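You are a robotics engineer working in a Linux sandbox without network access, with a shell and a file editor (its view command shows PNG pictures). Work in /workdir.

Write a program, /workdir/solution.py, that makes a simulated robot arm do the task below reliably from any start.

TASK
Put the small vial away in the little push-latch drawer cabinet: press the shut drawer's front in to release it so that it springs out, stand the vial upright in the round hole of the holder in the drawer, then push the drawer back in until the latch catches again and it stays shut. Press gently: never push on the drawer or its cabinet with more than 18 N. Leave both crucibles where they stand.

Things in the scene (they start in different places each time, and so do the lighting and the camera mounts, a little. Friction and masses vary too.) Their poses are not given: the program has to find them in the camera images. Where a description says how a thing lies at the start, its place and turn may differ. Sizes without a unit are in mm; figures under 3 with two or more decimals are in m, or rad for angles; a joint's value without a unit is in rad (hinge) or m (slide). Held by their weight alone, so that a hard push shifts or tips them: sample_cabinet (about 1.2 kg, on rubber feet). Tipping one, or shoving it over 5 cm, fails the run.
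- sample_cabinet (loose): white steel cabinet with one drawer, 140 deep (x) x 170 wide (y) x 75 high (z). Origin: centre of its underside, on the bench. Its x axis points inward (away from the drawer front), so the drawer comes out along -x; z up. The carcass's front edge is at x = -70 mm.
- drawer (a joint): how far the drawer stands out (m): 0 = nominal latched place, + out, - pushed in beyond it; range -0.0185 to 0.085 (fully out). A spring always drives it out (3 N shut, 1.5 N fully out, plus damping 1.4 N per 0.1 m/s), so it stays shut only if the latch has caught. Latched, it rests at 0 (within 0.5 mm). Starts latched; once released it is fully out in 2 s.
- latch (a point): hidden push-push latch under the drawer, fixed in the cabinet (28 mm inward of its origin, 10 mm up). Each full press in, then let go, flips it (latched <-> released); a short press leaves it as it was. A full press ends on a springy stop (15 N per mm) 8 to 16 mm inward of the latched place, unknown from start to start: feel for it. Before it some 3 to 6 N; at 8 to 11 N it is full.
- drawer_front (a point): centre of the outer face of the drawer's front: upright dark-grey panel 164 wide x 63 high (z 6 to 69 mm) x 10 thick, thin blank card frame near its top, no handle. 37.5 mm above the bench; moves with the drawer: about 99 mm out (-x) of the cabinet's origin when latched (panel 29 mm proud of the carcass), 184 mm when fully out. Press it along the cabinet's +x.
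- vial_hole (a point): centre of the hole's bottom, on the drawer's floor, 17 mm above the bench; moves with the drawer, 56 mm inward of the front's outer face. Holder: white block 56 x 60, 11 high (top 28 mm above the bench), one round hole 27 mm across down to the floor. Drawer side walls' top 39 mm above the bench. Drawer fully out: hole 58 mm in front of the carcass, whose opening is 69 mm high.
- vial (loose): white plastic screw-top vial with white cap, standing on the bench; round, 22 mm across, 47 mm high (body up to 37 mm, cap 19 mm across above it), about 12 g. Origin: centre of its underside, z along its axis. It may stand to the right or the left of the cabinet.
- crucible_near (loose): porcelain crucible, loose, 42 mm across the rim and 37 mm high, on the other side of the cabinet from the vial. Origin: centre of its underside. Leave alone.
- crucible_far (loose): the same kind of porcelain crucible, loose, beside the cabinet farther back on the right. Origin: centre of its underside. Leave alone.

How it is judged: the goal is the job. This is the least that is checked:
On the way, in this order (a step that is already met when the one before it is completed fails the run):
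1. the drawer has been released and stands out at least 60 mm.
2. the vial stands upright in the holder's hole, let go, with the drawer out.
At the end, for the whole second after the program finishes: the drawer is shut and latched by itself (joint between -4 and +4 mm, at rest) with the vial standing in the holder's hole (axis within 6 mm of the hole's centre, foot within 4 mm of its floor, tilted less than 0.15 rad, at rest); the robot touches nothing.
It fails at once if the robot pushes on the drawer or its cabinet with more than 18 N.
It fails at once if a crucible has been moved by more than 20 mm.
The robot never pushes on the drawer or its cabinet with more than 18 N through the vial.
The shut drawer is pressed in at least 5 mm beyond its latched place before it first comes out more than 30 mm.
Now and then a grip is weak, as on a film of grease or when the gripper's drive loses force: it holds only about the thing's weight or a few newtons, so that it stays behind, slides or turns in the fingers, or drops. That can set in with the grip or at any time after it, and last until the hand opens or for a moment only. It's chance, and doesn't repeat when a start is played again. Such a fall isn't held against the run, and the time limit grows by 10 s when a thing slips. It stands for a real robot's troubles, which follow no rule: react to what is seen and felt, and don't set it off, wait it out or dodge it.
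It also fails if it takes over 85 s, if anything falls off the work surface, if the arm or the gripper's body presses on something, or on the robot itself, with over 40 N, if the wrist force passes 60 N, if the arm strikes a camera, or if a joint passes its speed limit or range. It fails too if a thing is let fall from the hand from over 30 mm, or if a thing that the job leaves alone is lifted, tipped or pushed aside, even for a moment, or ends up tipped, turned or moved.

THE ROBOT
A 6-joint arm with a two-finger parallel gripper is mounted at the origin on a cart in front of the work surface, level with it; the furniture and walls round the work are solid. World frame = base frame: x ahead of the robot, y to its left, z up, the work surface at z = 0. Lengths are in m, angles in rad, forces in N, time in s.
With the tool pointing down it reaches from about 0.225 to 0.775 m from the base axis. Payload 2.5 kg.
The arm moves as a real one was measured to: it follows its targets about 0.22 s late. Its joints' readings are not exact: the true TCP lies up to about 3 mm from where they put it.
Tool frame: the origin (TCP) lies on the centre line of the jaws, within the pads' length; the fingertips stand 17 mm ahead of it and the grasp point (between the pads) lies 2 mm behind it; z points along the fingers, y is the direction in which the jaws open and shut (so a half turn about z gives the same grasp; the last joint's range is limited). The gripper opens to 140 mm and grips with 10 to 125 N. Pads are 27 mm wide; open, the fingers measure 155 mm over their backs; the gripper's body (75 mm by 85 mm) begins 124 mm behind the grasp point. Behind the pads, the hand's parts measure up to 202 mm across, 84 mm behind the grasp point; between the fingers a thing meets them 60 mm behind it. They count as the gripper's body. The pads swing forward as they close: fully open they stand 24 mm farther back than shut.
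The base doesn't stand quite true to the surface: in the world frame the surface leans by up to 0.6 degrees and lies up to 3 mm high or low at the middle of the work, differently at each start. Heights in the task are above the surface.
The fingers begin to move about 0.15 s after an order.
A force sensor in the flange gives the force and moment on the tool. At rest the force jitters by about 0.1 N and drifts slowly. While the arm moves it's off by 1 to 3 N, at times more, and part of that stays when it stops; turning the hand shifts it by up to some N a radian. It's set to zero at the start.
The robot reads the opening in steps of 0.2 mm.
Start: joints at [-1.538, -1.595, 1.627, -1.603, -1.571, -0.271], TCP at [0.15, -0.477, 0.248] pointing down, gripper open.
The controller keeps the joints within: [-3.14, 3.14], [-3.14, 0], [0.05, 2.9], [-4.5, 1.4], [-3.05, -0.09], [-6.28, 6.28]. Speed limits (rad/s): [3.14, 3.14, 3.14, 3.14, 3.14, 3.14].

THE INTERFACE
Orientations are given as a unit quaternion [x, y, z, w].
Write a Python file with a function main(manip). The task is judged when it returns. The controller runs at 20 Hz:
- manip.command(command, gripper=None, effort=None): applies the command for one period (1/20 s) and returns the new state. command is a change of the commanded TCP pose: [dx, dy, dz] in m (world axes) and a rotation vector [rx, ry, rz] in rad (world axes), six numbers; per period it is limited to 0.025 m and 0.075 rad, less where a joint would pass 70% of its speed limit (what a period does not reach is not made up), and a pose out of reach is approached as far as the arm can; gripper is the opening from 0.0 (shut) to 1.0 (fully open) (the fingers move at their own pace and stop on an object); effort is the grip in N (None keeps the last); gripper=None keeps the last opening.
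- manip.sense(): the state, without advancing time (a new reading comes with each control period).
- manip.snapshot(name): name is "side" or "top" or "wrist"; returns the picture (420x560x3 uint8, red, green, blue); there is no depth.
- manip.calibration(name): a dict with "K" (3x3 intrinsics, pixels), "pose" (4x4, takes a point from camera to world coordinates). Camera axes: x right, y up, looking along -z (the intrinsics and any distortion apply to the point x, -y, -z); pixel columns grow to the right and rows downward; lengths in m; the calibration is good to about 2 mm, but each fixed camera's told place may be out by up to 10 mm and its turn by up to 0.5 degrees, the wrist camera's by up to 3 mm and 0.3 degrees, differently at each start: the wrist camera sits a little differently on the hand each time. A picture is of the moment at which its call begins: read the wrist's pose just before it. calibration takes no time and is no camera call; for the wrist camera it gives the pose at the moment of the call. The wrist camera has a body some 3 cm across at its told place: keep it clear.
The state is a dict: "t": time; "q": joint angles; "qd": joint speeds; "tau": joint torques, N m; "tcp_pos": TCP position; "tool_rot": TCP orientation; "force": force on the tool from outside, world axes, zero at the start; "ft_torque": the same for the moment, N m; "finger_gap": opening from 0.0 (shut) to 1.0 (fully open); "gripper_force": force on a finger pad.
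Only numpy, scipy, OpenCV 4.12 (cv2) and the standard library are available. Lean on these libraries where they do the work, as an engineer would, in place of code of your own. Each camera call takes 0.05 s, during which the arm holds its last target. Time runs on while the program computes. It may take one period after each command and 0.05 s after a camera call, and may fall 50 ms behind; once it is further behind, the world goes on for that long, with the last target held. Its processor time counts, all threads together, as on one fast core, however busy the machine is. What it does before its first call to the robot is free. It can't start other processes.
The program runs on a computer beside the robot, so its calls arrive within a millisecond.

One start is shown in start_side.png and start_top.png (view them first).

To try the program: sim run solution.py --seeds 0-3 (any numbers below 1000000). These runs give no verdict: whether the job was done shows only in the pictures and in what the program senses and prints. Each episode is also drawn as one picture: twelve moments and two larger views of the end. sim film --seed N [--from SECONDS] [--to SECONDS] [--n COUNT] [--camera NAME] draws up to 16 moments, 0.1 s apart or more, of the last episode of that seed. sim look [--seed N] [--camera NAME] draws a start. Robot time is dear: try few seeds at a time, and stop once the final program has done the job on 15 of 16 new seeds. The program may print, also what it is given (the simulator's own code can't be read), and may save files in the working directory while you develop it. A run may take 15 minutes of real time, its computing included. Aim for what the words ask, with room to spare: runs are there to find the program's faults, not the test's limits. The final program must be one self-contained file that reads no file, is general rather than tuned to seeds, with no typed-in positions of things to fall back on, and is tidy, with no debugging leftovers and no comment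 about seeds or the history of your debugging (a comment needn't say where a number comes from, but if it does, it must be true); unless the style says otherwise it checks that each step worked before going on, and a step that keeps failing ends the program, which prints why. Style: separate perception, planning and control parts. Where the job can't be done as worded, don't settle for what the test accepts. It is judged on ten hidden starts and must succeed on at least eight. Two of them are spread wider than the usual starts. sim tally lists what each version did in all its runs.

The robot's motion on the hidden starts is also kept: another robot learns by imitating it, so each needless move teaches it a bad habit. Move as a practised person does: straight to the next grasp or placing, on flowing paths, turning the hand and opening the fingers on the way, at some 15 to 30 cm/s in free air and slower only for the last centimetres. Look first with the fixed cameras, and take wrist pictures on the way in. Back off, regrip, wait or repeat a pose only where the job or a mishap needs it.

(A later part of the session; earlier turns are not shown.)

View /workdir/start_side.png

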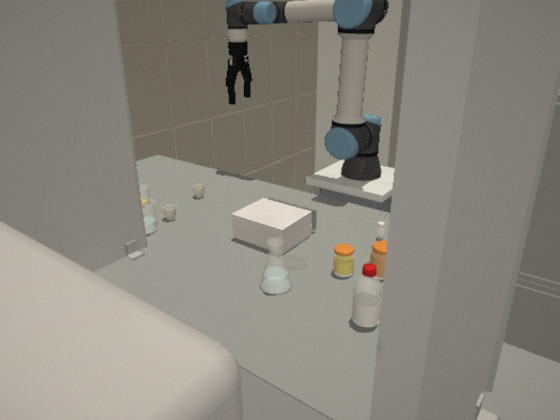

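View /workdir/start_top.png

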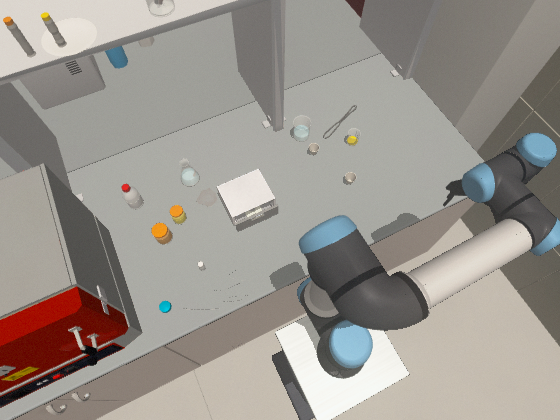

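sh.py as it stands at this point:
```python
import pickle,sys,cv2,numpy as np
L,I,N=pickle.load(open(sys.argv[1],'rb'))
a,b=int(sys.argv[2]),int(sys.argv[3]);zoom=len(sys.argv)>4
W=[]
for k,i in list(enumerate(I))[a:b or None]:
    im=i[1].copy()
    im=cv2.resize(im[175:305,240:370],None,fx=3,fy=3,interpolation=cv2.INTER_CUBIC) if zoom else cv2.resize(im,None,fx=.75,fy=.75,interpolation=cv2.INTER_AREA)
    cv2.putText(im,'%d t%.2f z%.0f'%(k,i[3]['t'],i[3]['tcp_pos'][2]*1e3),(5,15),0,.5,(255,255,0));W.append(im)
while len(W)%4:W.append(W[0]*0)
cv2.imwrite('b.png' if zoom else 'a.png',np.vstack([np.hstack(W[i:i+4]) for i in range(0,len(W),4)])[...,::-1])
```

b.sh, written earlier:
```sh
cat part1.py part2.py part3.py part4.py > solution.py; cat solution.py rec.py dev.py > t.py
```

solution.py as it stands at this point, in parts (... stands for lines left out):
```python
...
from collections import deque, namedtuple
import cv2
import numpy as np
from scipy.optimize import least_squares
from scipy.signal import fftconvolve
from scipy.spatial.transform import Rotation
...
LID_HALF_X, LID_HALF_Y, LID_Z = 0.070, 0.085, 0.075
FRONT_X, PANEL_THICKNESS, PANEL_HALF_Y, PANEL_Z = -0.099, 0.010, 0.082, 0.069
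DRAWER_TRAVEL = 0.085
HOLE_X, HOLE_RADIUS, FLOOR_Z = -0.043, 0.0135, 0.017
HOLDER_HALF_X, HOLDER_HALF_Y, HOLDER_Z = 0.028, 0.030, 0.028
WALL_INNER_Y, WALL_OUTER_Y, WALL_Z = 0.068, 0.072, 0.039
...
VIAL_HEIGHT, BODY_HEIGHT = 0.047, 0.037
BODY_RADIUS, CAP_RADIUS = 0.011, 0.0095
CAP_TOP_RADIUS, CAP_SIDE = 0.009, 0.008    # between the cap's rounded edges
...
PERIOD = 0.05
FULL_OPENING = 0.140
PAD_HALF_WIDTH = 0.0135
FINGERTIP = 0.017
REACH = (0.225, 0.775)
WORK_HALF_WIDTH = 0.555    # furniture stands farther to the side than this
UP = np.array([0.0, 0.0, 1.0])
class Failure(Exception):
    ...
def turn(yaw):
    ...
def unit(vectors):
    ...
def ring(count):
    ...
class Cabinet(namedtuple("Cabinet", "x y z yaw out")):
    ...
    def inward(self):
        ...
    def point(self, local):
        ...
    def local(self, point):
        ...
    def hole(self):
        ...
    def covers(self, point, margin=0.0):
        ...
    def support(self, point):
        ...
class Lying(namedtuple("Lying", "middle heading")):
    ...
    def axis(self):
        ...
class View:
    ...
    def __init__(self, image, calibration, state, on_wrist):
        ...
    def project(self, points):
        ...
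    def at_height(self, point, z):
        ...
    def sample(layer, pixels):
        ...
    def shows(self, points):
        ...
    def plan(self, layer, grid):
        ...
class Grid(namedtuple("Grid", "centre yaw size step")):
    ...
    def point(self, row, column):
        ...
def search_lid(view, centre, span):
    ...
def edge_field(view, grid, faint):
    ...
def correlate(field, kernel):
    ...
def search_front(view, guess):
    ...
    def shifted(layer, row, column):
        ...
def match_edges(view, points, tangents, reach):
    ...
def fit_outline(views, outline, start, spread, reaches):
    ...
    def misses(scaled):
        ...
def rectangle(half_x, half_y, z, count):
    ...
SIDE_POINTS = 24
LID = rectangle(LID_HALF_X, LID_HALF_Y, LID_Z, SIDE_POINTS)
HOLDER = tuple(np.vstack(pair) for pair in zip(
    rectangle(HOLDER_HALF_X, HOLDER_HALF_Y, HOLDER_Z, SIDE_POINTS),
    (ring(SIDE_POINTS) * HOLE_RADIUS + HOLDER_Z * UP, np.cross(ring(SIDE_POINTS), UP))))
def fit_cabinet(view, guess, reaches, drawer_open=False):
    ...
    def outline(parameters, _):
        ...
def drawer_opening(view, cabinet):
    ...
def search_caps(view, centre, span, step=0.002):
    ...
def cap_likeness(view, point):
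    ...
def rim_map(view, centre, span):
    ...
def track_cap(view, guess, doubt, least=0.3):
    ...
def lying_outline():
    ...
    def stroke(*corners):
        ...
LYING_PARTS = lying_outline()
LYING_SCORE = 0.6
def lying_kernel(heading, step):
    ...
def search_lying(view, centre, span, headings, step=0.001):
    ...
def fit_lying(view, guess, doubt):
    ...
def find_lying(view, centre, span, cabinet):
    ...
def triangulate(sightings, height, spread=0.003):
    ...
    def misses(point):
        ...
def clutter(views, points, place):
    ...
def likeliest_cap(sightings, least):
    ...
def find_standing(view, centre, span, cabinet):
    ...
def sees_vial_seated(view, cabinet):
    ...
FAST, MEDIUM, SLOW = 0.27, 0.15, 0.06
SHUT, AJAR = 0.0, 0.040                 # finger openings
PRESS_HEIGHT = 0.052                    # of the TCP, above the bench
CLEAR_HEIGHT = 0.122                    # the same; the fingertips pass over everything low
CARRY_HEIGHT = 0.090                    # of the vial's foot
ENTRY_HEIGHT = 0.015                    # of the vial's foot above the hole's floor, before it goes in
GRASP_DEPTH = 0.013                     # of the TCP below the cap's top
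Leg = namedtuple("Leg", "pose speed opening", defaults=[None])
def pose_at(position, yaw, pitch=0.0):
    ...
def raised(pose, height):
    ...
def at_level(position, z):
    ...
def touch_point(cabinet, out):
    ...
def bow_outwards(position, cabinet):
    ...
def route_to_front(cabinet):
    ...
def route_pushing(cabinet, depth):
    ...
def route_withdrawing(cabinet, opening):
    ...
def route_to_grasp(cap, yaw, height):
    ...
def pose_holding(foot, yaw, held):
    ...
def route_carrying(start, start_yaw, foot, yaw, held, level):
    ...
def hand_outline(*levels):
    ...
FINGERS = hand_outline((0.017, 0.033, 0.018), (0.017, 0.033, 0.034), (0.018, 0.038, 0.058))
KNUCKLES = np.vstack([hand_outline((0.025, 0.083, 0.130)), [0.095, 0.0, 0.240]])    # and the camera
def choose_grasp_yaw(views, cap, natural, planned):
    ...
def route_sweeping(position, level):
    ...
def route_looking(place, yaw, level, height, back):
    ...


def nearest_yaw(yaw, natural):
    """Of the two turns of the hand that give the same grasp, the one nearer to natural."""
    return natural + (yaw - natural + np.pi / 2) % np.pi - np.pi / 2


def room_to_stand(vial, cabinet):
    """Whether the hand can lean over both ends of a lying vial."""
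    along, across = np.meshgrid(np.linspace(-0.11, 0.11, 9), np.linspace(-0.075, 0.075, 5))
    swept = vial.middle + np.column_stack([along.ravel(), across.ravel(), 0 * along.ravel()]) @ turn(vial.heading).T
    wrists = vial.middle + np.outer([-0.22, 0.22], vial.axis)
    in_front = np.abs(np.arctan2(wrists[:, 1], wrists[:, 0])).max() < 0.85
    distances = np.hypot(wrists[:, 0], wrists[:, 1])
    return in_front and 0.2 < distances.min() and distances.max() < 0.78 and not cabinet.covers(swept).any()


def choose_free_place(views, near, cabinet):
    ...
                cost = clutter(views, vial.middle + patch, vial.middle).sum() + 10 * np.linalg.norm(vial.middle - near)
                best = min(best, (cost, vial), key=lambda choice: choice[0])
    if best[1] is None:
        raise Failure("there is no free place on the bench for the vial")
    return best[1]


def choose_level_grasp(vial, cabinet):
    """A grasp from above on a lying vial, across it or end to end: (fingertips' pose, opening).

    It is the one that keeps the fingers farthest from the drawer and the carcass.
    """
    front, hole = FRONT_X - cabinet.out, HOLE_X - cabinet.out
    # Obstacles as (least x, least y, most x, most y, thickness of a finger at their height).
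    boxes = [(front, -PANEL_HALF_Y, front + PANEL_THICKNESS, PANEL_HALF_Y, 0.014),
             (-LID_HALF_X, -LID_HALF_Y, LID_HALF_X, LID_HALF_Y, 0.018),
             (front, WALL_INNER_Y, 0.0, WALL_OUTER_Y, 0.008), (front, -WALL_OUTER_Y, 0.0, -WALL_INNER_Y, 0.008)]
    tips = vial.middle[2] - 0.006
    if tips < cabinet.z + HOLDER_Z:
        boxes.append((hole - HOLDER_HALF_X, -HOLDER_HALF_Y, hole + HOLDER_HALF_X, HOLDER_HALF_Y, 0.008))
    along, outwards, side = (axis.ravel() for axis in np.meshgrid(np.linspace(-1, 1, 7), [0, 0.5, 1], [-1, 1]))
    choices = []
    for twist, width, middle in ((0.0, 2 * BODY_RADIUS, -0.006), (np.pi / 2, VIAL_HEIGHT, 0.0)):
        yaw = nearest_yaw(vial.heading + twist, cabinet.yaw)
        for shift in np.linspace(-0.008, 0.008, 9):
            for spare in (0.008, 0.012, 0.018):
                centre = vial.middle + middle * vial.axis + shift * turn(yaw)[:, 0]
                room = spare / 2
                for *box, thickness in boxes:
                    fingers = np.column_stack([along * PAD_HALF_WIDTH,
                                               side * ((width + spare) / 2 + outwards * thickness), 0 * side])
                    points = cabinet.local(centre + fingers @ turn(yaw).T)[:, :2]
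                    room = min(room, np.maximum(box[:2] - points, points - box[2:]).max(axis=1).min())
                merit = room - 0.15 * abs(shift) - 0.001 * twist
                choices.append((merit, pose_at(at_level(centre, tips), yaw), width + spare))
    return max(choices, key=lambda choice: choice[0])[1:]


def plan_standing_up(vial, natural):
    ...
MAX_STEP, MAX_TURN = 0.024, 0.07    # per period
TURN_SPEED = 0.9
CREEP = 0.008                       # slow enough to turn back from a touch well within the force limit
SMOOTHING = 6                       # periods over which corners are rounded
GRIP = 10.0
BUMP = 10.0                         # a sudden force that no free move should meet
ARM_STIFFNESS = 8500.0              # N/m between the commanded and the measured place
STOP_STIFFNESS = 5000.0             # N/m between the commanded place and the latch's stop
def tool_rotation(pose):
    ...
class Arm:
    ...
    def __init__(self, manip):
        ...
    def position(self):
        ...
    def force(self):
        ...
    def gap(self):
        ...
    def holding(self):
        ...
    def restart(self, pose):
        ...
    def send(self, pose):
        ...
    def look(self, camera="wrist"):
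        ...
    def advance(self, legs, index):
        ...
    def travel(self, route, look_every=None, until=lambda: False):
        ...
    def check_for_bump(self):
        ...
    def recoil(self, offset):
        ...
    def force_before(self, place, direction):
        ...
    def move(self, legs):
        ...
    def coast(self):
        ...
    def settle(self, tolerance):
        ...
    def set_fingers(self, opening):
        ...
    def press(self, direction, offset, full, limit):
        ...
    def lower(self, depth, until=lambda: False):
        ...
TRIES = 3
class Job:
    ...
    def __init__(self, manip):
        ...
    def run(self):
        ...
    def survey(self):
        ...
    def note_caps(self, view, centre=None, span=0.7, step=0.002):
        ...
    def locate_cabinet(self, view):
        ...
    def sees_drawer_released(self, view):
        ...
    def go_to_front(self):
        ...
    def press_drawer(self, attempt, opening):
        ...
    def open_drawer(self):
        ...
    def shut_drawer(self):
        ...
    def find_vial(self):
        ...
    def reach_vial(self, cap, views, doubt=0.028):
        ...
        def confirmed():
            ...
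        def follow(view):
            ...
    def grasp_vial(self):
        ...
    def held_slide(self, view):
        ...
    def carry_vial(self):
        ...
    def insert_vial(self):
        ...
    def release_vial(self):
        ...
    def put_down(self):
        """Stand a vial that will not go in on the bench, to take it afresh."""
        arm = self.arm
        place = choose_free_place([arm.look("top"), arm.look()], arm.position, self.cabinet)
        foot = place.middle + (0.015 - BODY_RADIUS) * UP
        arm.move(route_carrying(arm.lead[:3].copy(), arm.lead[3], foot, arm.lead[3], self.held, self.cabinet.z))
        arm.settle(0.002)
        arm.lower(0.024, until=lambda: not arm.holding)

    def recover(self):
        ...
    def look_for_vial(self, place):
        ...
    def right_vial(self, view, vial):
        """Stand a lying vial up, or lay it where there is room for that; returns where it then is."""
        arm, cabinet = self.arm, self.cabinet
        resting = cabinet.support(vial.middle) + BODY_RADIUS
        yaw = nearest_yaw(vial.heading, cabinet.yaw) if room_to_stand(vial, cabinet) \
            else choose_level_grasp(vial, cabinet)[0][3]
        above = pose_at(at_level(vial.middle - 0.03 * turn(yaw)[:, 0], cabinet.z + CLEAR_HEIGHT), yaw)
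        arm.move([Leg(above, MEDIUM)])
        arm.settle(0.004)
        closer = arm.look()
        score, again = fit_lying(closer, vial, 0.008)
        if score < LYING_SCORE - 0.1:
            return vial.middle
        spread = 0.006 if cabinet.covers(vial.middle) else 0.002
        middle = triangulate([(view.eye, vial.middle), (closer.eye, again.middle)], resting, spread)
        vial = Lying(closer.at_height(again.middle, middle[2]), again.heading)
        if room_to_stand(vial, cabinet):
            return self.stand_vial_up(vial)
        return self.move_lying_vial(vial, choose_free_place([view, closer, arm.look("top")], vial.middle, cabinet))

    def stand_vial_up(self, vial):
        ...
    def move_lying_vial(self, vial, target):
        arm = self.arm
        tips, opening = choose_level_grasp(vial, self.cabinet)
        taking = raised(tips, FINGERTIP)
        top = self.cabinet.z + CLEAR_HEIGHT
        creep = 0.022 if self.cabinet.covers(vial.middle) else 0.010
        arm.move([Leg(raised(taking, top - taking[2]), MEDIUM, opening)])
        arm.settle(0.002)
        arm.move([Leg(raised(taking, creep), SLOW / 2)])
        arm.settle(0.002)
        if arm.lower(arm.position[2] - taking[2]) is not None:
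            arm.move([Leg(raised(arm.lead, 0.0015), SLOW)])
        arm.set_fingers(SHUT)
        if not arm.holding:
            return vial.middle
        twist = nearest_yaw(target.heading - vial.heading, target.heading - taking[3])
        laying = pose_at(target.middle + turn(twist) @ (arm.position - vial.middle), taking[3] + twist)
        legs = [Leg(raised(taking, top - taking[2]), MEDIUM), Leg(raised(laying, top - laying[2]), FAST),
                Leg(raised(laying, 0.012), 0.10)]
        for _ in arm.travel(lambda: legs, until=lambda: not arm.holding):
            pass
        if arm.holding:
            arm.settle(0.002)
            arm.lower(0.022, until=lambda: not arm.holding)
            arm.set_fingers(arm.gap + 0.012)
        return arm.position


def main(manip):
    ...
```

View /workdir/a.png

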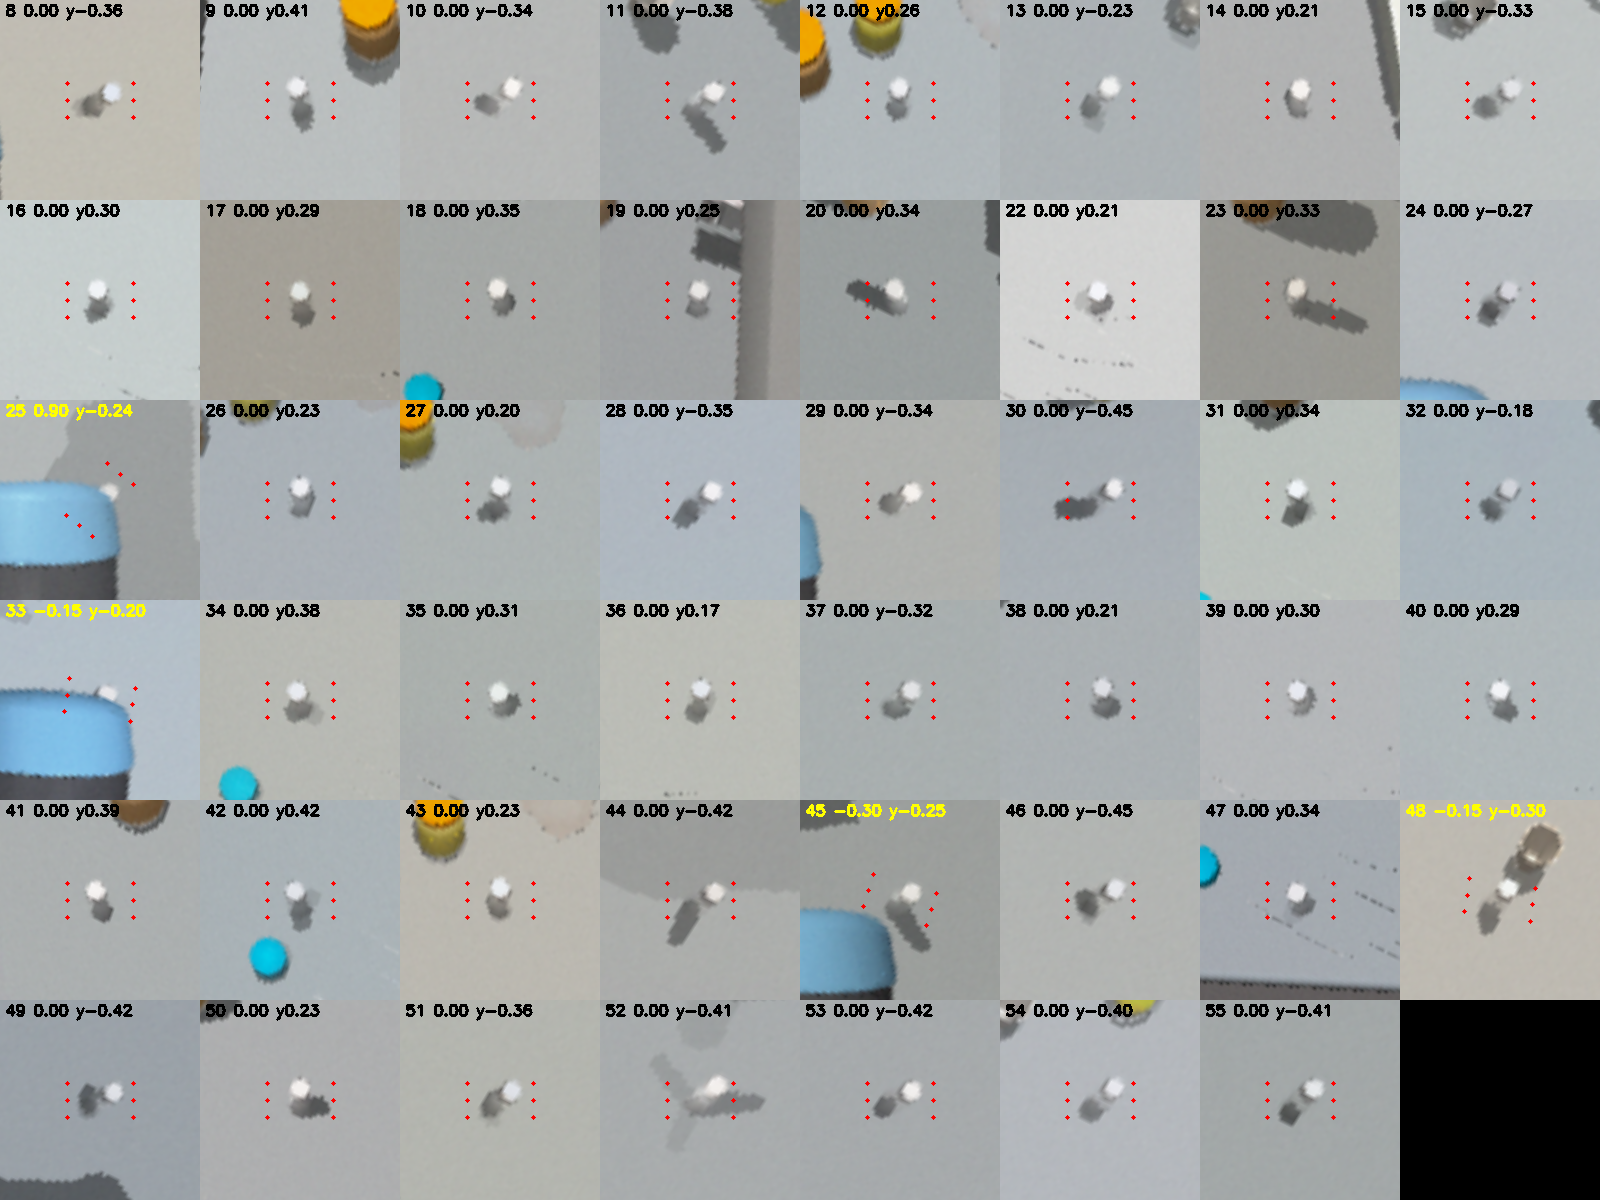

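```bash
cd /workdir; cat > inj.py <<'E'

_cv=Job.carry_vial
def carry(self):
    m=self.arm.manip
    if not hasattr(m,'done'):
        m.done=0;c0=m.command;d0=np.linalg.norm((self.arm.position-self.cabinet.hole)[:2])
        lo,hi=DROP;d=np.random.default_rng().uniform(min(lo,d0-.01),min(hi,d0))
        def command(c,g=None,e=None):
            p=np.array(m.sense()['tcp_pos'])
            if 0<m.done<3 or (m.done==0 and p[2]>.06 and np.linalg.norm((p-self.cabinet.hole)[:2])<d):
                if m.done==0:print('DROP',p,d)
                m.done+=1;g=.028/.14
            return c0(c,g,e)
        m.command=command
    return _cv(self)
Job.carry_vial=carry
E
(cat solution.py rec.py inj.py; echo "DROP=(.17,.4)"; cat dev.py) > ti.py; sim run ti.py --seeds 44-47
```

```text
seed 44: ran (39.87 s, 0.17 s of it while the program computed)
  peaks (forces smoothed over 0.04 s; joint_speed as a share of its limit): {'wrist_N': 11.15, 'joint_speed': 0.47}
  printed:
     0.00- 0.05 survey  (array([0.5888, 0.0091, 0.    , 0.3   , 0.    ]), False)
     3.30- 5.15 press 10.165971033226915 [-6.  -1.3  5.1]
     0.05- 6.15 press_drawer  0.01
     6.35- 8.50 reach_vial True 
     8.50- 9.20 grasp_vial True (array([-0.0004, -0.0008, -0.0124]), array([ 0.4567, -0.4124,  0.0396,  0.2918,  0.    ]), 0.0206)
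    DROP [ 0.4572 -0.3825  0.1206] 0.3617391174905797
     9.20-10.50 carry_vial False (array([-0.0004, -0.0008,  0.013 ]), array([0.5796, 0.0088, 0.0015, 0.2918, 0.085 ]), 'entry 0.1297', 'gf 0.0')
    10.50-11.57 look_for_vial (None, Lying(middle=array([ 0.4758, -0.3147,  0.0125]), heading=np.float64(5.061454830783555))) 
    15.77-17.17 lower 0.022870810538170045 
    20.47-21.92 lower 0.029681336558672815 
    13.57-22.27 stand_vial_up [ 0.4766 -0.3119  0.0129] 
    11.57-22.27 right_vial [ 0.4766 -0.3119  0.0129] 
    22.27-24.87 look_for_vial (array([ 0.4742, -0.3105,  0.0485]), None) 
    24.87-26.17 reach_vial True 
    10.50-26.17 recover False 
    26.17-26.82 grasp_vial True (array([-0.0004, -0.0006, -0.0123]), array([ 0.4748, -0.3106,  0.0359,  0.2918,  0.    ]), 0.0206)
    26.82-29.12 carry_vial True (array([-0.0004, -0.0006, -0.0123]), array([ 0.5802,  0.0091, -0.0003,  0.2906,  0.0855]), 'entry 0.0663', 'gf 12.1')
    29.52-31.72 lower 0.05137707434309689 
    29.12-31.77 insert_vial True 
    31.77-32.97 release_vial True 
    35.12-36.87 press 10.412265633472186 [-6.1 -1.6  2.7]
    32.97-37.92 press_drawer  0.0114
    32.97-38.57 shut_drawer  
    d/r_581922.pkl
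seed 45: stopped at 28.18 s: the arm or the gripper's body pressed on something with over 40 N (28.18 s, 0.26 s of it while the program computed)
  peaks (forces smoothed over 0.04 s; joint_speed as a share of its limit): {'wrist_N': 11.42, 'joint_speed': 0.38}
  printed:
     0.00- 0.05 survey  (array([ 0.6471, -0.0865,  0.    ,  0.15  ,  0.    ]), False)
     3.30- 5.95 press 10.17226310034314 [-5.9 -0.3  4.1]
     0.05- 7.00 press_drawer  0.0138
     7.05- 9.15 reach_vial True 
     9.15- 9.80 grasp_vial True (array([-0.0002, -0.0003, -0.0124]), array([ 0.4096, -0.2612,  0.0349,  0.1949,  0.    ]), 0.0206)
    DROP [ 0.4237 -0.2398  0.1187] 0.17549332122977684
     9.80-11.10 carry_vial False (array([-0.0002, -0.0003,  0.0201]), array([ 0.6328, -0.0773,  0.0009,  0.1949,  0.085 ]), 'entry 0.1139', 'gf 0.0')
    11.10-12.12 look_for_vial (None, Lying(middle=array([ 0.3921, -0.1668,  0.0119]), heading=np.float64(3.041592653589793))) 
    17.32-18.82 lower  
    21.77-23.52 lower 0.02179075434855372 
    13.18-23.82 move_lying_vial [ 0.3599 -0.2463  0.022 ] 
    12.12-23.82 right_vial [ 0.3599 -0.2463  0.022 ] 
    23.82-25.76 look_for_vial (None, Lying(middle=array([ 0.3546, -0.2435,  0.0119]), heading=np.float64(2.5434609527920613))) 
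    d/r_587753.pkl
seed 46: ran (36.53 s, 1.48 s of it while the program computed)
  peaks (forces smoothed over 0.04 s; joint_speed as a share of its limit): {'wrist_N': 10.92, 'joint_speed': 0.29}
  printed:
     0.00- 0.05 survey  (array([ 0.5759, -0.1306,  0.    ,  0.1   ,  0.    ]), False)
     3.45- 5.95 press 10.410707835941581 [-6.6  0.5  4. ]
     0.05- 7.00 press_drawer  0.0134
     7.05- 9.15 reach_vial True 
     9.15- 9.80 grasp_vial True (array([-0.0008,  0.0003, -0.0124]), array([ 0.536 , -0.4409,  0.0359,  0.082 ,  0.    ]), 0.0206)
    DROP [ 0.511  -0.3459  0.1258] 0.24613060960418248
     9.80-11.40 carry_vial False (array([-0.0008,  0.0003,  0.0181]), array([ 0.5791, -0.1232,  0.001 ,  0.082 ,  0.085 ]), 'entry 0.1400', 'gf 0.0')
    11.40-12.34 look_for_vial (None, Lying(middle=array([ 0.4836, -0.2944,  0.0117]), heading=np.float64(4.687856055185257))) 
    12.34-14.34 right_vial [ 0.4836 -0.2944  0.0117] 
    14.34-17.68 look_for_vial (None, Lying(middle=array([ 0.4852, -0.2915,  0.0117]), heading=np.float64(4.61238898038469))) 
    17.68-19.68 right_vial [ 0.4852 -0.2915  0.0117] 
    19.68-21.54 look_for_vial (None, Lying(middle=array([ 0.4829, -0.2934,  0.0117]), heading=np.float64(4.687856055185257))) 
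    21.54-23.44 right_vial [ 0.4829 -0.2934  0.0117] 
    23.44-25.38 look_for_vial (None, Lying(middle=array([ 0.4828, -0.2934,  0.0117]), heading=np.float64(4.71238898038469))) 
    25.38-27.33 right_vial [ 0.4828 -0.2934  0.0117] 
    27.33-29.30 look_for_vial (None, Lying(middle=array([ 0.4824, -0.2934,  0.0117]), heading=np.float64(4.71238898038469))) 
    29.30-31.25 right_vial [ 0.4824 -0.2934  0.0117] 
    31.25-33.23 look_for_vial (None, Lying(middle=array([ 0.4824, -0.2934,  0.0117]), heading=np.float64(4.71238898038469))) 
    33.23-35.18 right_vial [ 0.4824 -0.2934  0.0117] 
    Stopped: the fallen vial could not be taken up again
    d/r_612362.pkl
seed 47: stopped at 35.61 s: the arm or the gripper's body pressed on something with over 40 N (35.61 s, 0.3 s of it while the program computed)
  peaks (forces smoothed over 0.04 s; joint_speed as a share of its limit): {'wrist_N': 14.74, 'joint_speed': 0.47}
  printed:
     0.00- 0.05 survey  (array([ 0.6961, -0.0015,  0.    , -0.2   ,  0.    ]), False)
     3.60- 6.25 press 10.076567792670211 [-6.4  0.2  4.1]
     0.05- 7.30 press_drawer  0.014
     7.35- 9.95 reach_vial True 
     9.95-10.60 grasp_vial True (array([ 0.0005,  0.0008, -0.0124]), array([ 0.3496,  0.3485,  0.0313, -0.2319,  0.    ]), 0.0206)
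    DROP [0.3507 0.3479 0.0873] 0.3904705880523389
    10.60-11.65 carry_vial False (array([ 0.0005,  0.0008, -0.0124]), array([ 0.6885, -0.0081, -0.0029, -0.2319,  0.085 ]), 'entry 0.1217', 'gf 0.0')
    11.65-12.71 look_for_vial (None, Lying(middle=array([0.3759, 0.2901, 0.0081]), heading=np.float64(5.061454830783555))) 
    18.16-19.66 lower  
    24.06-25.91 lower 0.017343545116704728 
    14.16-26.21 move_lying_vial [0.3746 0.2565 0.0176] 
    12.71-26.21 right_vial [0.3746 0.2565 0.0176] 
    26.21-28.25 look_for_vial (None, Lying(middle=array([0.3794, 0.2585, 0.0081]), heading=np.float64(0.5981317007977318))) 
    31.70-32.90 lower 0.019468196349992535 
    d/r_573708.pkl
seed 44 drawn, picture: /workdir/pics/film_30_44.png
seed 45 drawn, picture: /workdir/pics/film_30_45.png
seed 46 drawn, picture: /workdir/pics/film_30_46.png
seed 47 drawn, picture: /workdir/pics/film_30_47.png
4 run
```

```bash
cd /workdir; python3 - <<'E'
import pickle,numpy as np
from scipy.spatial.transform import Rotation as R
np.set_printoptions(precision=3,suppress=True,linewidth=160)
for f in ('587753','573708','581922'):
    L,I,N=pickle.load(open('d/r_%s.pkl'%f,'rb'))
    for c,g,s in (L[-41::10] if f!='581922' else L[290:420:25]):print(f,round(s['t'],1),np.array(s['q']),np.array(s['tcp_pos']),R.from_quat(s['tool_rot']).as_euler('ZYX'))
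L,I,N=pickle.load(open('d/r_612362.pkl','rb'));print([(k,round(i[3]['t'],1)) for k,i in enumerate(I)][-14:])
E
python3 sh.py d/r_612362.pkl -12 -8
```

View /workdir/pics/film_30_47.png

View /workdir/a.png

```text
587753 26.1 [-0.999 -1.784  2.073 -1.861 -1.571 -1.132] [ 0.322 -0.252  0.14 ] [ 0.133 -0.     3.142]
587753 26.6 [-0.969 -1.789  2.102 -1.883 -1.571 -0.705] [ 0.326 -0.238  0.13 ] [-0.264 -0.     3.142]
587753 27.2 [-0.947 -1.798  2.132 -1.913 -1.568 -0.362] [ 0.33  -0.227  0.123] [-0.585 -0.009  3.142]
587753 27.7 [-1.06  -2.     2.43  -2.293 -1.424 -0.438] [ 0.339 -0.233  0.105] [-0.601 -0.326 -3.137]
587753 28.2 [-1.317 -2.127  2.831 -2.861 -1.116 -0.577] [ 0.349 -0.24   0.081] [-0.604 -0.725 -3.135]
573708 33.6 [ 0.408 -0.918  1.362 -1.238 -1.704 -0.135] [0.383 0.264 0.031] [ 0.598  0.785 -3.141]
573708 34.1 [ 0.388 -1.149  1.573 -1.463 -1.677 -0.181] [0.382 0.263 0.058] [ 0.598  0.542 -3.14 ]
573708 34.6 [ 0.325 -1.499  2.008 -1.985 -1.595 -0.271] [0.378 0.261 0.061] [ 0.597  0.097 -3.139]
573708 35.1 [ 0.198 -1.781  2.444 -2.559 -1.432 -0.374] [0.375 0.258 0.063] [ 0.595 -0.353 -3.137]
573708 35.6 [-0.016 -1.791  2.823 -3.242 -1.171 -0.478] [0.372 0.255 0.059] [ 0.594 -0.738 -3.137]
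581922 16.0 [-0.939 -0.738  1.043 -1.11  -1.372  0.203] [ 0.478 -0.317  0.031] [-1.222  0.785 -3.142]
581922 17.3 [-0.939 -0.732  1.052 -1.126 -1.372  0.203] [ 0.478 -0.317  0.023] [-1.222  0.785 -3.141]
581922 18.5 [-0.895 -1.057  1.399 -1.512 -1.442  0.299] [ 0.478 -0.314  0.064] [-1.221  0.42   3.14 ]
581922 19.8 [-0.591 -1.38   2.313 -3.085 -1.954  0.512] [ 0.475 -0.304  0.067] [-1.216 -0.684  3.137]
581922 21.0 [-0.551 -1.23   2.383 -3.388 -2.026  0.511] [ 0.473 -0.302  0.036] [-1.222 -0.785  3.142]
581922 22.3 [-0.551 -1.211  2.385 -3.409 -2.026  0.511] [ 0.473 -0.302  0.03 ] [-1.222 -0.785  3.142]
[(23, 11.2), (24, 12.2), (25, 14.3), (26, 16.1), (27, 17.2), (28, 19.6), (29, 21.3), (30, 23.4), (31, 25.2), (32, 27.3), (33, 29.1), (34, 31.2), (35, 33.0), (36, 35.1)]
```

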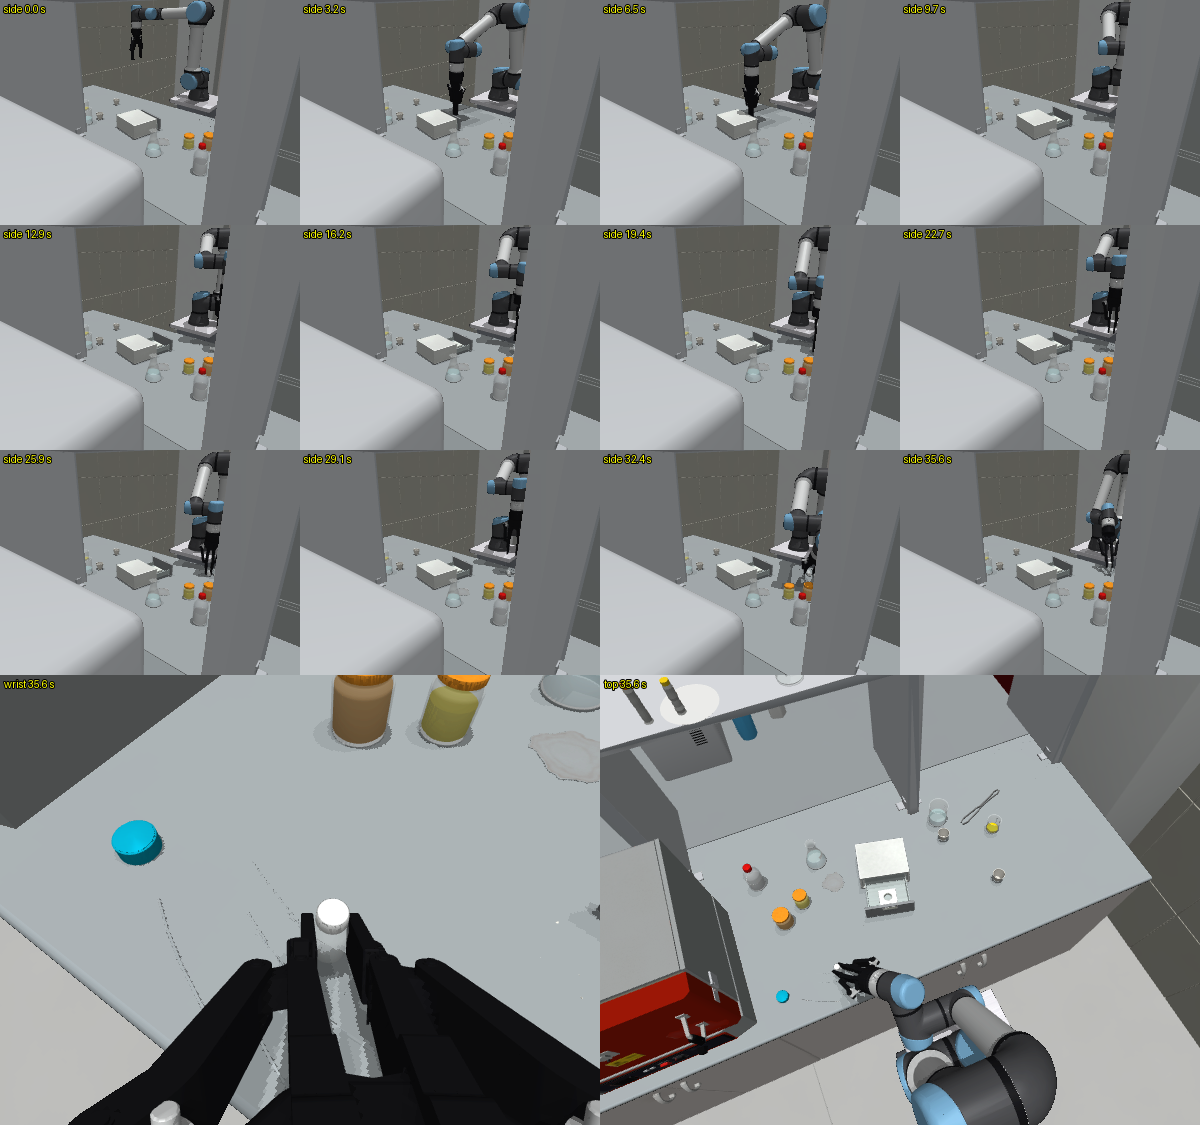

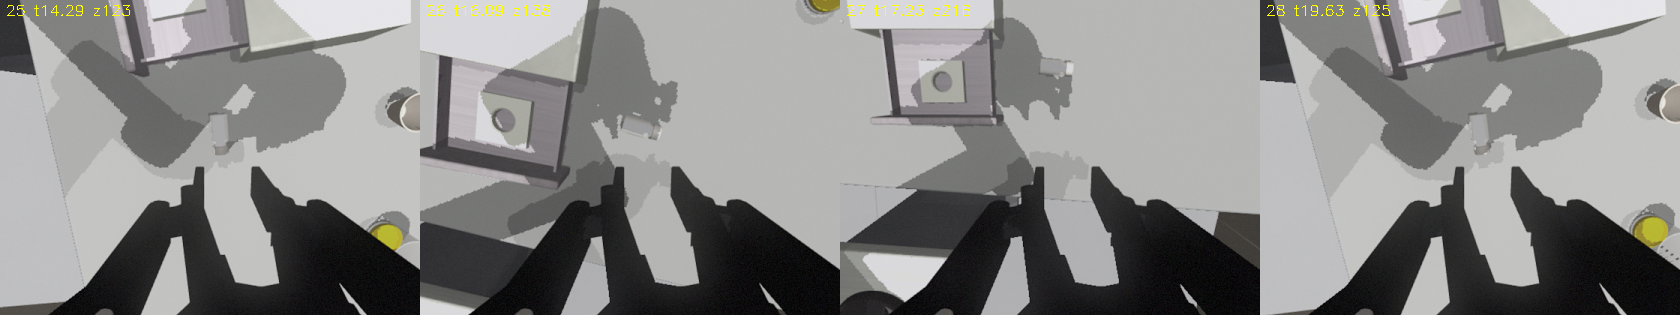

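```bash
cd /workdir; python3 - <<'E'
s=open('part2.py').read()
a=s.index("    wrists = vial.middle");b=s.index("def choose_level_grasp")
s=s[:a]+'''    wrists = vial.middle + np.outer([-0.235, 0.235], vial.axis)
    # Nearer to the base than this the arm would fold onto itself.
    distances = np.hypot(wrists[:, 0], wrists[:, 1])
    reachable = 0.36 < distances.min() and distances.max() < 0.76
    return reachable and np.abs(wrists[:, 1]).max() < WORK_HALF_WIDTH - 0.09 and not cabinet.covers(swept).any()


def choose_free_place(views, vial, cabinet):
    """A bare place on the bench, near a vial, and a way to lie there with room to be stood up."""
    patch = np.vstack([radius * ring(10) for radius in (0.03, 0.05, 0.075)])
    best = (np.inf, None)
    for bearing in np.arange(-0.6, 0.61, 0.075):
        for radius in (0.43, 0.47, 0.51, 0.55):
            middle = turn(bearing) @ [radius, 0.0, cabinet.z + BODY_RADIUS]
            ways = (Lying(middle, vial.heading + twist) for twist in sorted(np.arange(-6, 6) * np.pi / 12, key=abs))
            way = next((way for way in ways if room_to_stand(way, cabinet) and room_to_spare(way, cabinet)), None)
            if way is not None:
                cost = clutter(views, middle + patch, middle).sum() + 10 * np.linalg.norm(middle - vial.middle)
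                best = min(best, (cost + abs(way.heading - vial.heading), way), key=lambda choice: choice[0])
    if best[1] is None:
        raise Failure("there is no free place on the bench for the vial")
    return best[1]


'''+s[b:]
s=s.replace("room_to_stand(way, cabinet) and room_to_spare(way, cabinet)","room_to_stand(way, cabinet, 0.02)")
s=s.replace("def room_to_stand(vial, cabinet):","def room_to_stand(vial, cabinet, spare=0.0):")
s=s.replace('''    reachable = 0.36 < distances.min() and distances.max() < 0.76
    return reachable and np.abs(wrists[:, 1]).max() < WORK_HALF_WIDTH - 0.09 and not cabinet.covers(swept).any()
''','''    return (0.36 + spare < distances.min() and distances.max() < 0.76 - spare
            and np.abs(wrists[:, 1]).max() < WORK_HALF_WIDTH - 0.08 - spare
            and not cabinet.covers(swept, spare).any())
''')
open('part2.py','w').write(s)
s=open('part4.py').read()
s=s.replace('''        if score < LYING_SCORE - 0.1:
            return vial.middle
        spread = 0.006 if cabinet.covers(vial.middle) else 0.002
        middle = triangulate([(view.eye, vial.middle), (closer.eye, again.middle)], resting, spread)
        vial = Lying(closer.at_height(again.middle, middle[2]), again.heading)
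''','''        if score > 0.45:
            spread = 0.006 if cabinet.covers(vial.middle) else 0.002
            middle = triangulate([(view.eye, vial.middle), (closer.eye, again.middle)], resting, spread)
            vial = Lying(closer.at_height(again.middle, middle[2]), again.heading)
''')
s=s.replace('arm.look("top")], vial.middle, cabinet))','arm.look("top")], vial, cabinet))')
s=s.replace('arm.look()], arm.position, self.cabinet)','arm.look()], Lying(arm.position, 0.0), self.cabinet)')
s=s.replace("twist = nearest_yaw(target.heading - vial.heading, target.heading - taking[3])","twist = nearest_yaw(target.heading - vial.heading, self.cabinet.yaw - taking[3])")
open('part4.py','w').write(s)
E
sh b.sh; (cat solution.py rec.py inj.py; echo "DROP=(.17,.4)"; cat dev.py) > ti.py; sim run ti.py --seeds 45-48 | grep -v -e survey -e press -e ' lower'; (cat solution.py rec.py inj.py; echo "DROP=(.02,.15)"; cat dev.py) > ti.py; sim run ti.py --seeds 49-52 | grep -v -e survey -e press
```

```text
seed 45: ran (54.21 s, 0.91 s of it while the program computed)
  peaks (forces smoothed over 0.04 s; joint_speed as a share of its limit): {'wrist_N': 11.03, 'joint_speed': 0.3}
  printed:
     7.05- 9.15 reach_vial True 
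     9.15- 9.80 grasp_vial True (array([-0.0002, -0.0003, -0.0124]), array([ 0.4096, -0.2612,  0.0349,  0.1949,  0.    ]), 0.0206)
    DROP [ 0.4129 -0.257   0.1049] 0.18286085249265374
     9.80-11.05 carry_vial False (array([-0.0002, -0.0003, -0.0124]), array([ 0.6328, -0.0773,  0.0009,  0.1949,  0.085 ]), 'entry 0.1188', 'gf 0.0')
    11.05-13.54 look_for_vial (None, Lying(middle=array([ 0.4495, -0.1758,  0.0119]), heading=np.float64(4.812388980384689))) 
    14.89-26.29 move_lying_vial [ 0.4507 -0.3034  0.0218] 
    13.54-26.29 right_vial [ 0.4507 -0.3034  0.0218] 
    26.29-28.78 look_for_vial (None, Lying(middle=array([ 0.4532, -0.3132,  0.0119]), heading=np.float64(0.3735987755982988))) 
    29.43-37.78 stand_vial_up [ 0.4532 -0.3132  0.0119] 
    28.78-37.78 right_vial [ 0.4532 -0.3132  0.0119] 
    37.78-39.53 look_for_vial (array([ 0.4534, -0.3131,  0.0479]), None) 
    39.53-40.83 reach_vial True 
    11.05-40.83 recover False 
    40.83-41.48 grasp_vial True (array([-0.0002, -0.0002, -0.0124]), array([ 0.4528, -0.3129,  0.0352,  0.1949,  0.    ]), 0.0206)
    41.48-43.43 carry_vial True (array([-0.0002, -0.0002, -0.0124]), array([ 0.6326, -0.0774,  0.0011,  0.1948,  0.086 ]), 'entry 0.0677', 'gf 12.7')
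    43.43-46.03 insert_vial True 
    46.03-47.23 release_vial True 
    47.23-52.83 shut_drawer  
    d/r_587753.pkl
seed 46: ran (56.92 s, 0.37 s of it while the program computed)
  peaks (forces smoothed over 0.04 s; joint_speed as a share of its limit): {'wrist_N': 12.78, 'joint_speed': 0.4}
  printed:
     7.05- 9.15 reach_vial True 
     9.15- 9.80 grasp_vial True (array([-0.0008,  0.0003, -0.0124]), array([ 0.536 , -0.4409,  0.0359,  0.082 ,  0.    ]), 0.0206)
    DROP [ 0.5178 -0.3716  0.125 ] 0.25641670238252473
     9.80-11.35 carry_vial False (array([-0.0008,  0.0003, -0.0124]), array([ 0.5791, -0.1232,  0.001 ,  0.082 ,  0.085 ]), 'entry 0.1256', 'gf 0.0')
    11.35-12.37 look_for_vial (None, Lying(middle=array([ 0.4942, -0.3232,  0.012 ]), heading=np.float64(4.687856055185257))) 
    14.47-26.52 move_lying_vial [0.4194 0.1019 0.0185] 
    12.37-26.52 right_vial [0.4194 0.1019 0.0185] 
    26.52-29.17 look_for_vial (None, Lying(middle=array([0.4227, 0.0964, 0.012 ]), heading=np.float64(4.812388980384689))) 
    31.22-39.67 stand_vial_up [0.4199 0.0929 0.0117] 
    29.17-39.67 right_vial [0.4199 0.0929 0.0117] 
    39.67-42.37 look_for_vial (array([0.423 , 0.0916, 0.048 ]), None) 
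    42.37-43.67 reach_vial True 
    11.35-43.67 recover False 
    43.67-44.37 grasp_vial True (array([ 0.0003, -0.0004, -0.0125]), array([0.4231, 0.0926, 0.034 , 0.0848, 0.    ]), 0.0206)
    44.37-46.37 carry_vial True (array([ 0.0003, -0.0004, -0.0125]), array([ 0.5793, -0.1232,  0.0009,  0.0842,  0.0854]), 'entry 0.0674', 'gf 12.6')
    46.37-48.92 insert_vial True 
    48.92-50.12 release_vial True 
    50.12-55.62 shut_drawer  
    d/r_612362.pkl
seed 47: ran (53.49 s, 0.34 s of it while the program computed)
  peaks (forces smoothed over 0.04 s; joint_speed as a share of its limit): {'wrist_N': 11.9, 'joint_speed': 0.38}
  printed:
     7.35- 9.95 reach_vial True 
     9.95-10.60 grasp_vial True (array([ 0.0005,  0.0008, -0.0124]), array([ 0.3496,  0.3485,  0.0313, -0.2319,  0.    ]), 0.0206)
    DROP [0.4698 0.1675 0.1218] 0.175834619516496
    10.60-12.75 carry_vial False (array([ 0.0005,  0.0008, -0.0124]), array([ 0.6915, -0.0095, -0.0013, -0.2292,  0.0877]), 'entry 0.0974', 'gf 0.0')
    12.75-13.90 look_for_vial (None, Lying(middle=array([0.4915, 0.058 , 0.007 ]), heading=np.float64(4.1887902047863905))) 
    14.75-25.00 move_lying_vial [0.4116 0.0976 0.0168] 
    13.90-25.00 right_vial [0.4116 0.0976 0.0168] 
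    25.00-26.44 look_for_vial (None, Lying(middle=array([0.4185, 0.0939, 0.007 ]), heading=np.float64(4.513323129985824))) 
    28.49-36.69 stand_vial_up [0.4185 0.096  0.0074] 
    26.44-36.69 right_vial [0.4185 0.096  0.0074] 
    36.69-39.34 look_for_vial (array([0.4193, 0.0945, 0.043 ]), None) 
    39.34-40.64 reach_vial True 
    12.75-40.64 recover False 
    40.64-41.34 grasp_vial True (array([ 0.0002,  0.0006, -0.0125]), array([ 0.4201,  0.0945,  0.0293, -0.2267,  0.    ]), 0.0206)
    41.34-43.14 carry_vial True (array([ 0.0002,  0.0006, -0.0125]), array([ 0.6895, -0.0085, -0.0051, -0.2289,  0.0863]), 'entry 0.0615', 'gf 14.9')
    43.14-45.34 insert_vial True 
    45.34-46.54 release_vial True 
    46.54-52.19 shut_drawer  
    d/r_573708.pkl
seed 48: ran (43.92 s, 0.17 s of it while the program computed)
  peaks (forces smoothed over 0.04 s; joint_speed as a share of its limit): {'wrist_N': 11.17, 'joint_speed': 0.3}
  printed:
     6.95- 9.20 reach_vial True 
     9.20- 9.85 grasp_vial True (array([-0.0007, -0.001 , -0.0126]), array([ 0.5954, -0.2895,  0.0319, -0.0264,  0.    ]), 0.0206)
    DROP [ 0.5768 -0.2191  0.1202] 0.2872474590294233
     9.85-11.40 carry_vial False (array([-0.0007, -0.001 , -0.0126]), array([ 0.6271,  0.0688, -0.0034,  0.1236,  0.085 ]), 'entry 0.1210', 'gf 0.0')
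    11.40-12.42 look_for_vial (None, Lying(middle=array([ 0.548 , -0.1611,  0.0076]), heading=np.float64(4.71238898038469))) 
    14.47-23.37 stand_vial_up [ 0.5417 -0.1576  0.0076] 
    12.42-23.37 right_vial [ 0.5417 -0.1576  0.0076] 
    23.37-25.92 look_for_vial (array([ 0.544 , -0.1555,  0.0436]), None) 
    25.92-27.22 reach_vial True 
    11.40-27.22 recover False 
    27.22-27.87 grasp_vial True (array([-0.0002, -0.0009, -0.0123]), array([ 0.5445, -0.1563,  0.0305,  0.1236,  0.    ]), 0.0206)
    27.87-28.52 carry_vial False (array([-0.0002, -0.0009, -0.0123]), array([ 0.6271,  0.0688, -0.0034,  0.1236,  0.085 ]), 'entry 0.1213', 'gf 0.0')
    28.52-29.17 look_for_vial (array([ 0.544 , -0.1546,  0.0436]), None) 
    29.17-30.47 reach_vial True 
    28.52-30.47 recover False 
    30.47-31.12 grasp_vial True (array([-0.0001, -0.0011, -0.0123]), array([ 0.5439, -0.1547,  0.0307,  0.1236,  0.    ]), 0.0206)
    31.12-33.02 carry_vial True (array([-0.0001, -0.0011, -0.0123]), array([ 0.6268,  0.0686, -0.004 ,  0.124 ,  0.0855]), 'entry 0.0627', 'gf 12.4')
    33.02-35.77 insert_vial True 
    35.77-36.97 release_vial True 
    36.97-42.62 shut_drawer  
    d/r_613815.pkl
seed 45 drawn, picture: /workdir/pics/film_34_45.png
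seed 46 drawn, picture: /workdir/pics/film_34_46.png
seed 47 drawn, picture: /workdir/pics/film_34_47.png
seed 48 drawn, picture: /workdir/pics/film_34_48.png
4 run
seed 49: ran (75.93 s, 0.38 s of it while the program computed)
  peaks (forces smoothed over 0.04 s; joint_speed as a share of its limit): {'wrist_N': 11.99, 'joint_speed': 0.39}
  printed:
     7.75-10.25 reach_vial True 
    10.25-10.90 grasp_vial True (array([ 0.    ,  0.0014, -0.0127]), array([ 0.4211, -0.4241,  0.036 ,  0.0817,  0.    ]), 0.0206)
    DROP [ 0.4195 -0.0445  0.1264] 0.07132214287247976
    10.90-13.65 carry_vial False (array([ 0.    ,  0.0014, -0.0127]), array([0.5455, 0.0323, 0.0011, 0.0825, 0.0859]), 'entry 0.0709', 'gf 0.0')
    13.65-14.76 look_for_vial (None, Lying(middle=array([0.4166, 0.0667, 0.03  ]), heading=np.float64(4.736921905584122))) 
    19.91-22.91 lower  
    28.06-29.81 lower 0.022818693332791604 
    16.76-30.11 move_lying_vial [0.3571 0.2395 0.0231] 
    14.76-30.11 right_vial [0.3571 0.2395 0.0231] 
    30.11-32.16 look_for_vial (array([0.4692, 0.3375, 0.049 ]), None) 
    32.16-33.71 reach_vial True 
    13.65-33.71 recover False 
    33.71-34.36 grasp_vial True (array([-0.0002,  0.    , -0.0124]), array([0.4744, 0.3416, 0.0351, 0.2327, 0.    ]), 0.0324)
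    34.36-36.76 carry_vial True (array([-0.0002,  0.    , -0.0124]), array([0.5457, 0.0318, 0.0009, 0.0832, 0.0859]), 'entry 0.0680', 'gf 9.7')
    37.16-38.26 lower 0.06126208300380898 
    38.86-40.16 lower 0.060814511519278525 
    40.81-42.11 lower 0.06054402241129623 
    44.86-47.31 lower 0.03456507661869739 
    42.36-47.31 put_down  
    36.76-47.31 insert_vial False 
    47.61-49.02 look_for_vial (None, Lying(middle=array([0.3525, 0.2433, 0.0129]), heading=np.float64(5.310520681182422))) 
    52.77-53.87 lower 0.025107009622146553 
    57.12-58.47 lower 0.03270176285189986 
    50.57-58.82 stand_vial_up [0.3511 0.244  0.0128] 
    49.02-58.82 right_vial [0.3511 0.244  0.0128] 
    58.82-61.02 look_for_vial (array([0.3517, 0.2417, 0.0489]), None) 
    61.02-62.32 reach_vial True 
    47.31-62.32 recover False 
    62.32-63.02 grasp_vial True (array([ 0.0001,  0.002 , -0.0125]), array([0.3524, 0.2415, 0.0354, 0.0825, 0.    ]), 0.0208)
    63.02-65.12 carry_vial True (array([ 0.0001,  0.002 , -0.0125]), array([0.5455, 0.0318, 0.0008, 0.0829, 0.0855]), 'entry 0.0674', 'gf 12.4')
    65.47-67.77 lower 0.051524314954783844 
    65.12-67.82 insert_vial True 
    67.82-69.02 release_vial True 
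    69.02-74.52 shut_drawer  
    d/r_595233.pkl
seed 50: ran (52.63 s, 0.43 s of it while the program computed)
  peaks (forces smoothed over 0.04 s; joint_speed as a share of its limit): {'wrist_N': 11.12, 'joint_speed': 0.38}
  printed:
     7.35- 9.15 reach_vial True 
     9.15- 9.85 grasp_vial True (array([ 0.0002,  0.0009, -0.0125]), array([0.5108, 0.2455, 0.0365, 0.2854, 0.    ]), 0.0206)
    DROP [0.5035 0.1163 0.1233] 0.1224799464388681
     9.85-11.65 carry_vial False (array([ 0.0002,  0.0009, -0.0125]), array([ 0.6182,  0.0408, -0.0023,  0.2908,  0.086 ]), 'entry 0.0776', 'gf 0.0')
    11.65-12.78 look_for_vial (None, Lying(middle=array([0.4798, 0.0569, 0.0264]), heading=np.float64(5.185987755982989))) 
    17.83-18.63 lower 0.055666225951029866 
    21.18-23.08 lower 0.03947344576103269 
    14.78-23.38 move_lying_vial [0.4568 0.2271 0.0397] 
    12.78-23.38 right_vial [0.4568 0.2271 0.0397] 
    23.38-25.73 look_for_vial (None, Lying(middle=array([0.4579, 0.225 , 0.0094]), heading=np.float64(5.260520681182421))) 
    29.68-30.78 lower 0.021795495435560606 
    34.03-35.18 lower 0.03092087980790306 
    27.48-35.53 stand_vial_up [0.4579 0.225  0.0094] 
    25.73-35.53 right_vial [0.4579 0.225  0.0094] 
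    35.53-37.93 look_for_vial (array([0.459 , 0.2236, 0.0454]), None) 
    37.93-39.23 reach_vial True 
    11.65-39.23 recover False 
    39.23-39.88 grasp_vial True (array([-0.0001,  0.0012, -0.0124]), array([0.4598, 0.2236, 0.0329, 0.2887, 0.    ]), 0.0206)
    39.88-41.88 carry_vial True (array([-0.0001,  0.0012, -0.0124]), array([ 0.6184,  0.041 , -0.0027,  0.2885,  0.0859]), 'entry 0.0640', 'gf 12.6')
    42.28-44.43 lower 0.04942068357054638 
    41.88-44.48 insert_vial True 
    44.48-45.68 release_vial True 
    45.68-51.28 shut_drawer  
    d/r_585811.pkl
seed 51: ran (18.62 s, 0.22 s of it while the program computed)
  peaks (forces smoothed over 0.04 s; joint_speed as a share of its limit): {'wrist_N': 24.0, 'joint_speed': 0.33}
  printed:
     7.00- 9.15 reach_vial True 
     9.15- 9.80 grasp_vial True (array([-0.0006, -0.0003, -0.0124]), array([ 0.4908, -0.3712,  0.0316, -0.1576,  0.    ]), 0.0208)
    DROP [ 0.4735 -0.113   0.1221] 0.0827248370707022
     9.80-12.00 carry_vial False (array([-0.0006, -0.0003,  0.0146]), array([ 0.5929, -0.0619, -0.0027, -0.1569,  0.0854]), 'entry 0.0840', 'gf 0.0')
    12.00-13.07 look_for_vial (None, Lying(middle=array([0.4438, 0.0155, 0.0252]), heading=np.float64(4.71238898038469))) 
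    Stopped: the hand met something it did not expect
    d/r_613431.pkl
seed 52: ran (25.82 s, 0.17 s of it while the program computed)
  peaks (forces smoothed over 0.04 s; joint_speed as a share of its limit): {'wrist_N': 10.25, 'joint_speed': 0.21}
  printed:
     8.50-11.35 reach_vial True 
    11.35-12.00 grasp_vial True (array([ 0.0005, -0.0004, -0.0124]), array([ 0.5484, -0.4182,  0.031 , -0.2867,  0.    ]), 0.0206)
    DROP [0.4912 0.0245 0.1213] 0.05664372335624987
    12.00-15.00 carry_vial False (array([ 0.0005, -0.0004, -0.0124]), array([ 0.6065,  0.0395, -0.003 , -0.288 ,  0.0858]), 'entry 0.0635', 'gf 0.0')
    15.00-16.18 look_for_vial (None, Lying(middle=array([0.4857, 0.1365, 0.0256]), heading=np.float64(2.86705972839036))) 
    20.38-23.43 lower 0.03492685676037766 
    Stopped: the hand met something it did not expect
    d/r_593515.pkl
seed 49 drawn, picture: /workdir/pics/film_38_49.png
seed 50 drawn, picture: /workdir/pics/film_38_50.png
seed 51 drawn, picture: /workdir/pics/film_38_51.png
seed 52 drawn, picture: /workdir/pics/film_38_52.png
4 run
```

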